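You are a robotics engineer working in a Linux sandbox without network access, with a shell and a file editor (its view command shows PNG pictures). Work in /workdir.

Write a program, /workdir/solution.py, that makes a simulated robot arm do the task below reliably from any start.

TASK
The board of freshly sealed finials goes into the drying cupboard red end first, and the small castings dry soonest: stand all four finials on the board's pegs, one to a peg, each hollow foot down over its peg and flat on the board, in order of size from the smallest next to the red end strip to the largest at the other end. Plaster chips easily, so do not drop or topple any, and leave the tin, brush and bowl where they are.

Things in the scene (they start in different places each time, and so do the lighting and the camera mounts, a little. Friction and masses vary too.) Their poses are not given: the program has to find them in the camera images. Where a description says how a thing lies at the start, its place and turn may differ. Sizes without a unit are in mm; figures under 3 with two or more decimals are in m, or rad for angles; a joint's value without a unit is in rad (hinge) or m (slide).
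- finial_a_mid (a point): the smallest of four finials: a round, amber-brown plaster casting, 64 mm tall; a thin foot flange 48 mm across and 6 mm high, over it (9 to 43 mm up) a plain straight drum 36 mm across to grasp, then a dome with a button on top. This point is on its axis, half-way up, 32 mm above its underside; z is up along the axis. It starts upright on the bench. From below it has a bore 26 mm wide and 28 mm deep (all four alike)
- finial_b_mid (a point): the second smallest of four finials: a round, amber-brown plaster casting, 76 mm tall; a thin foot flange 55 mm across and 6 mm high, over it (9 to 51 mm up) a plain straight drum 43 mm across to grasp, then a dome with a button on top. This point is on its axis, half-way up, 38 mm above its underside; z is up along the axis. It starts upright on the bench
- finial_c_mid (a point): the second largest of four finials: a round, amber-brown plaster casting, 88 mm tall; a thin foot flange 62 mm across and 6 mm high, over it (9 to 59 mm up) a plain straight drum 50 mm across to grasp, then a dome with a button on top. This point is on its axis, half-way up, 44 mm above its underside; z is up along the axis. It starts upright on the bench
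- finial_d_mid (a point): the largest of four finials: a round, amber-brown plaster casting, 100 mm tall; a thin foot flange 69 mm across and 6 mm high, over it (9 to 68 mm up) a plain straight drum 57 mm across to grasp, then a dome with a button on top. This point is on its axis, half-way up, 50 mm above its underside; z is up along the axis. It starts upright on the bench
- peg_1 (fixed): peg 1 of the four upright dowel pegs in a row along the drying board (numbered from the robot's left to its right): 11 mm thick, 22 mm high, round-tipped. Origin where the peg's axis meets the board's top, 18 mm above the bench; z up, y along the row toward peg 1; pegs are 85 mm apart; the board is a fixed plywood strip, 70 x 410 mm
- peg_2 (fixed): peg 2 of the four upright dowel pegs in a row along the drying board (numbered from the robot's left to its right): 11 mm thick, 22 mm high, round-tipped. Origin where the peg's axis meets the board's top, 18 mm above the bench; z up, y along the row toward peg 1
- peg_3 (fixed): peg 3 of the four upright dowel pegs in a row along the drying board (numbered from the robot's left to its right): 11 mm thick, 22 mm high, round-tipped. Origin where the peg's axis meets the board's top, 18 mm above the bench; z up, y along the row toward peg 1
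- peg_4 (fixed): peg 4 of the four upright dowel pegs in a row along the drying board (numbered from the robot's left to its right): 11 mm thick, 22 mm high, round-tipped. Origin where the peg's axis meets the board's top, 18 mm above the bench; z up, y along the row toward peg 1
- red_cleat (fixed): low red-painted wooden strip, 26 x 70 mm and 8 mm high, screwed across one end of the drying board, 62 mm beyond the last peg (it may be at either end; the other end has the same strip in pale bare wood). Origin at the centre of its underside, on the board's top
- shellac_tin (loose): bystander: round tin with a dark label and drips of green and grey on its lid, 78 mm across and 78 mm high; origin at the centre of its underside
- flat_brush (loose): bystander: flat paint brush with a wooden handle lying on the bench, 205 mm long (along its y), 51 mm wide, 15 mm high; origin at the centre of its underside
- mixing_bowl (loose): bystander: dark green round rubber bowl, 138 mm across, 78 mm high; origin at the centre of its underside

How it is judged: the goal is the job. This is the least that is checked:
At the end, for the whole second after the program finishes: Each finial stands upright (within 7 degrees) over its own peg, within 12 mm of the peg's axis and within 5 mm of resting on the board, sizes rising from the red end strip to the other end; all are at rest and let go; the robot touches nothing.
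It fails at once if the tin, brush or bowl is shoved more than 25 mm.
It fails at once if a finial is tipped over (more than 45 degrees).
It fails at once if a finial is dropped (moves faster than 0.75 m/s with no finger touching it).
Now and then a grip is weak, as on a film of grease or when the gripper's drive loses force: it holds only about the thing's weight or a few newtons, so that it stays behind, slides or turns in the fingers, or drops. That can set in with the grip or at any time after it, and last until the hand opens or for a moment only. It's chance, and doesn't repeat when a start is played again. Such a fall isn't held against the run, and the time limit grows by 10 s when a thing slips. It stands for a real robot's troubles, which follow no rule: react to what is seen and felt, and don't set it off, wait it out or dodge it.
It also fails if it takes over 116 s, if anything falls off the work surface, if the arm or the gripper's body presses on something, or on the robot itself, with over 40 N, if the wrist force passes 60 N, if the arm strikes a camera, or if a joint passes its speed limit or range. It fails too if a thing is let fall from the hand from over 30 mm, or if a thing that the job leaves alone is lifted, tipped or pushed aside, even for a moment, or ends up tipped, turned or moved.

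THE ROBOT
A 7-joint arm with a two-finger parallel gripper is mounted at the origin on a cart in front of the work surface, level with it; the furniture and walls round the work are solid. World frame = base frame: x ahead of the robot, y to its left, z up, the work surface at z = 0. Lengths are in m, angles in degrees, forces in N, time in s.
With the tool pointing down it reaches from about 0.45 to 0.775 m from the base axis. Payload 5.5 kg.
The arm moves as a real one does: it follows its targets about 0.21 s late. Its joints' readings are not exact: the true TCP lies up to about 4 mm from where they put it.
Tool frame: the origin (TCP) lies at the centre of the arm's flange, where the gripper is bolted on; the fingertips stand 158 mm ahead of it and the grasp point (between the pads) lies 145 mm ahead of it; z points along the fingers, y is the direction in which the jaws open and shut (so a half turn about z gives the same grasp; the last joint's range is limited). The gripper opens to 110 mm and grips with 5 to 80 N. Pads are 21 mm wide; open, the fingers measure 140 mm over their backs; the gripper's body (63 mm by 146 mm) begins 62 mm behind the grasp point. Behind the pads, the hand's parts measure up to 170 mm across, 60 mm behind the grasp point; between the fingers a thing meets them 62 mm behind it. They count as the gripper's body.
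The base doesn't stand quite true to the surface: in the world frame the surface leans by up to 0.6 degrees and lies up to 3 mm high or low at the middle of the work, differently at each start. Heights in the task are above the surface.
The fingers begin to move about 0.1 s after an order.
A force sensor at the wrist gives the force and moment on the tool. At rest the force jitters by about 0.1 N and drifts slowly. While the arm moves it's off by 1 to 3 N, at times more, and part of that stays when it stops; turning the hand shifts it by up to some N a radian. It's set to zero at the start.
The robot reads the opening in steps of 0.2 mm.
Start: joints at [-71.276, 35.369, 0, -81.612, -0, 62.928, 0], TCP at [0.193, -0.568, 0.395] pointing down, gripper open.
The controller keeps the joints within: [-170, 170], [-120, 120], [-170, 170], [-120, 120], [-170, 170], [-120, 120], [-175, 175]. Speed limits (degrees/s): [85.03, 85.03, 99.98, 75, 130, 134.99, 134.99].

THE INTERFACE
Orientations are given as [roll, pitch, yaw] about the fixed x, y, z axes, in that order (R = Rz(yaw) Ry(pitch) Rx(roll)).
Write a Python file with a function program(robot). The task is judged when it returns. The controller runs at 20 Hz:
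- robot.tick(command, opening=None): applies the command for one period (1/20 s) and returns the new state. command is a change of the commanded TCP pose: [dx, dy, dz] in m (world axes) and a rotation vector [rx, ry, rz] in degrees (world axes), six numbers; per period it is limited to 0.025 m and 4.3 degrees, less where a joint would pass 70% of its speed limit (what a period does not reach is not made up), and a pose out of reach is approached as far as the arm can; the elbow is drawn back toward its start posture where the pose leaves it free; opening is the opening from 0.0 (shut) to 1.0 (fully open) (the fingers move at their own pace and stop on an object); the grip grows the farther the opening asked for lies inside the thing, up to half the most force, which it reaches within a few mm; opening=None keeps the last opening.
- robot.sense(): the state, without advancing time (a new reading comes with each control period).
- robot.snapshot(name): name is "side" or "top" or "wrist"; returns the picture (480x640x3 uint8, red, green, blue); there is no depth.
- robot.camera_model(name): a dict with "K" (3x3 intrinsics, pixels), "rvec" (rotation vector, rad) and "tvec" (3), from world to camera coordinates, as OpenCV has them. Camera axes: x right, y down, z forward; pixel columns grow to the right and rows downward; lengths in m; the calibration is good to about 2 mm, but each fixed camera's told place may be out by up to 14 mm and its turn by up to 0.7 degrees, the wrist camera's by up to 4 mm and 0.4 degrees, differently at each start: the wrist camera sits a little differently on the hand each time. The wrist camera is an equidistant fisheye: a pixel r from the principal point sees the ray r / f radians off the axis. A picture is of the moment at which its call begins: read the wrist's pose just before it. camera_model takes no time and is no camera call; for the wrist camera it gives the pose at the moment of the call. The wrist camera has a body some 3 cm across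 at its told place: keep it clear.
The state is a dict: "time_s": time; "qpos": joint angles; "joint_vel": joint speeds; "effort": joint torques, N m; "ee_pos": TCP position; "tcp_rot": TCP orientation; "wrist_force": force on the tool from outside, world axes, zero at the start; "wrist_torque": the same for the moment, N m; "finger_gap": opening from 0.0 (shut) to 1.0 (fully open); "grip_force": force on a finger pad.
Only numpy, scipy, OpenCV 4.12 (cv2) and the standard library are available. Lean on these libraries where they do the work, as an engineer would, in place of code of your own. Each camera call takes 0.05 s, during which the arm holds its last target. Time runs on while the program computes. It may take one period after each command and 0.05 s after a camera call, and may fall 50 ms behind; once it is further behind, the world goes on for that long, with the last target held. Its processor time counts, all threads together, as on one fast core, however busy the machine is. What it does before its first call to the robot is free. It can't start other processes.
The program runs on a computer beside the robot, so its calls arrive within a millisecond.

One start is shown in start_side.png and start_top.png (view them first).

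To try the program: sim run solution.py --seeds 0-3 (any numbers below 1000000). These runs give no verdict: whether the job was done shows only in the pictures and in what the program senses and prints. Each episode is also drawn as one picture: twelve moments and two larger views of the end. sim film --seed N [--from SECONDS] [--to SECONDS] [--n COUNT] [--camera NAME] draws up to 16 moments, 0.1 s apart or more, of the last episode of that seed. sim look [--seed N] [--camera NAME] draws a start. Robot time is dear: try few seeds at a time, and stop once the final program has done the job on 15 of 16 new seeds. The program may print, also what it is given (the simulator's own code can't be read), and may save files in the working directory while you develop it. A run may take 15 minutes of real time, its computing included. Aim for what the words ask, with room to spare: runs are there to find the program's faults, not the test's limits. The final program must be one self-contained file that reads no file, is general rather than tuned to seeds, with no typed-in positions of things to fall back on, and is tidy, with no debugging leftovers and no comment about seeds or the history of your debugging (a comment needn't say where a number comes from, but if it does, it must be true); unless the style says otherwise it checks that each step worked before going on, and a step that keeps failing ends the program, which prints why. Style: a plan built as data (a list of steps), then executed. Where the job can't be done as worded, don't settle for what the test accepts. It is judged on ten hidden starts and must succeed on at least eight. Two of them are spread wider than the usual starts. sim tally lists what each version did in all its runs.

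View /workdir/start_side.png

View /workdir/start_top.png

```bash
cd /workdir; ls -la; sim --help; sim run --help; sim look --help; sim film --help; nproc; python3 -c "import cv2,scipy,numpy;print(cv2.__version__,scipy.__version__,numpy.__version__)"
```

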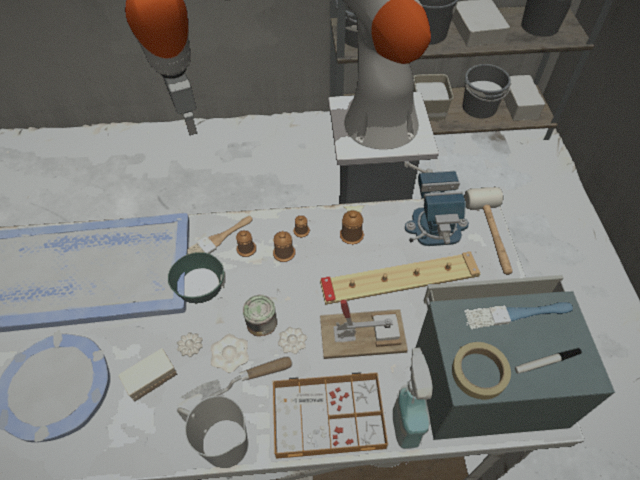

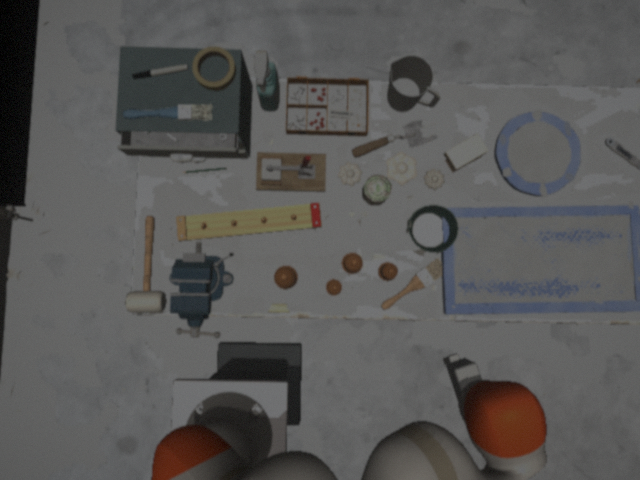

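```text
total 884
drwxr-xr-x  3 agent agent   4096 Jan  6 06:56 .
drwxr-xr-x 23 root  root    4096 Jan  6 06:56 ..
drwxr-xr-x  2 agent agent   4096 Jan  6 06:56 pics
-rw-r--r--  1 agent agent 471610 Jan  1  1970 start_side.png
-rw-r--r--  1 agent agent 414779 Jan  1  1970 start_top.png
usage: sim [-h] {run,look,film,tally} ...

positional arguments:
  {run,look,film,tally}

options:
  -h, --help            show this help message and exit
usage: sim run [-h] [--seeds SEEDS] [--film] program

positional arguments:
  program

options:
  -h, --help     show this help message and exit
  --seeds SEEDS
  --film
usage: sim look [-h] [--seed SEED] [--camera CAMERA]

options:
  -h, --help       show this help message and exit
  --seed SEED
  --camera CAMERA
usage: sim film [-h] [--seed SEED] [--from START] [--to STOP] [--n N]
                [--camera CAMERA]

options:
  -h, --help       show this help message and exit
  --seed SEED
  --from START
  --to STOP
  --n N
  --camera CAMERA
4
4.12.0 1.16.1 2.3.5
```

```bash
cd /workdir; for s in 0 1 2 3 4 5; do sim look --seed $s --camera top; done; sim look --seed 0 --camera wrist; sim look --seed 1; ls pics; sim tally
```

```text
picture: /workdir/pics/look_1.png
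picture: /workdir/pics/look_2.png
picture: /workdir/pics/look_3.png
picture: /workdir/pics/look_4.png
picture: /workdir/pics/look_5.png
picture: /workdir/pics/look_6.png
picture: /workdir/pics/look_7.png
picture: /workdir/pics/look_8.png
look_1.png
look_2.png
look_3.png
look_4.png
look_5.png
look_6.png
look_7.png
look_8.png
no runs yet
```

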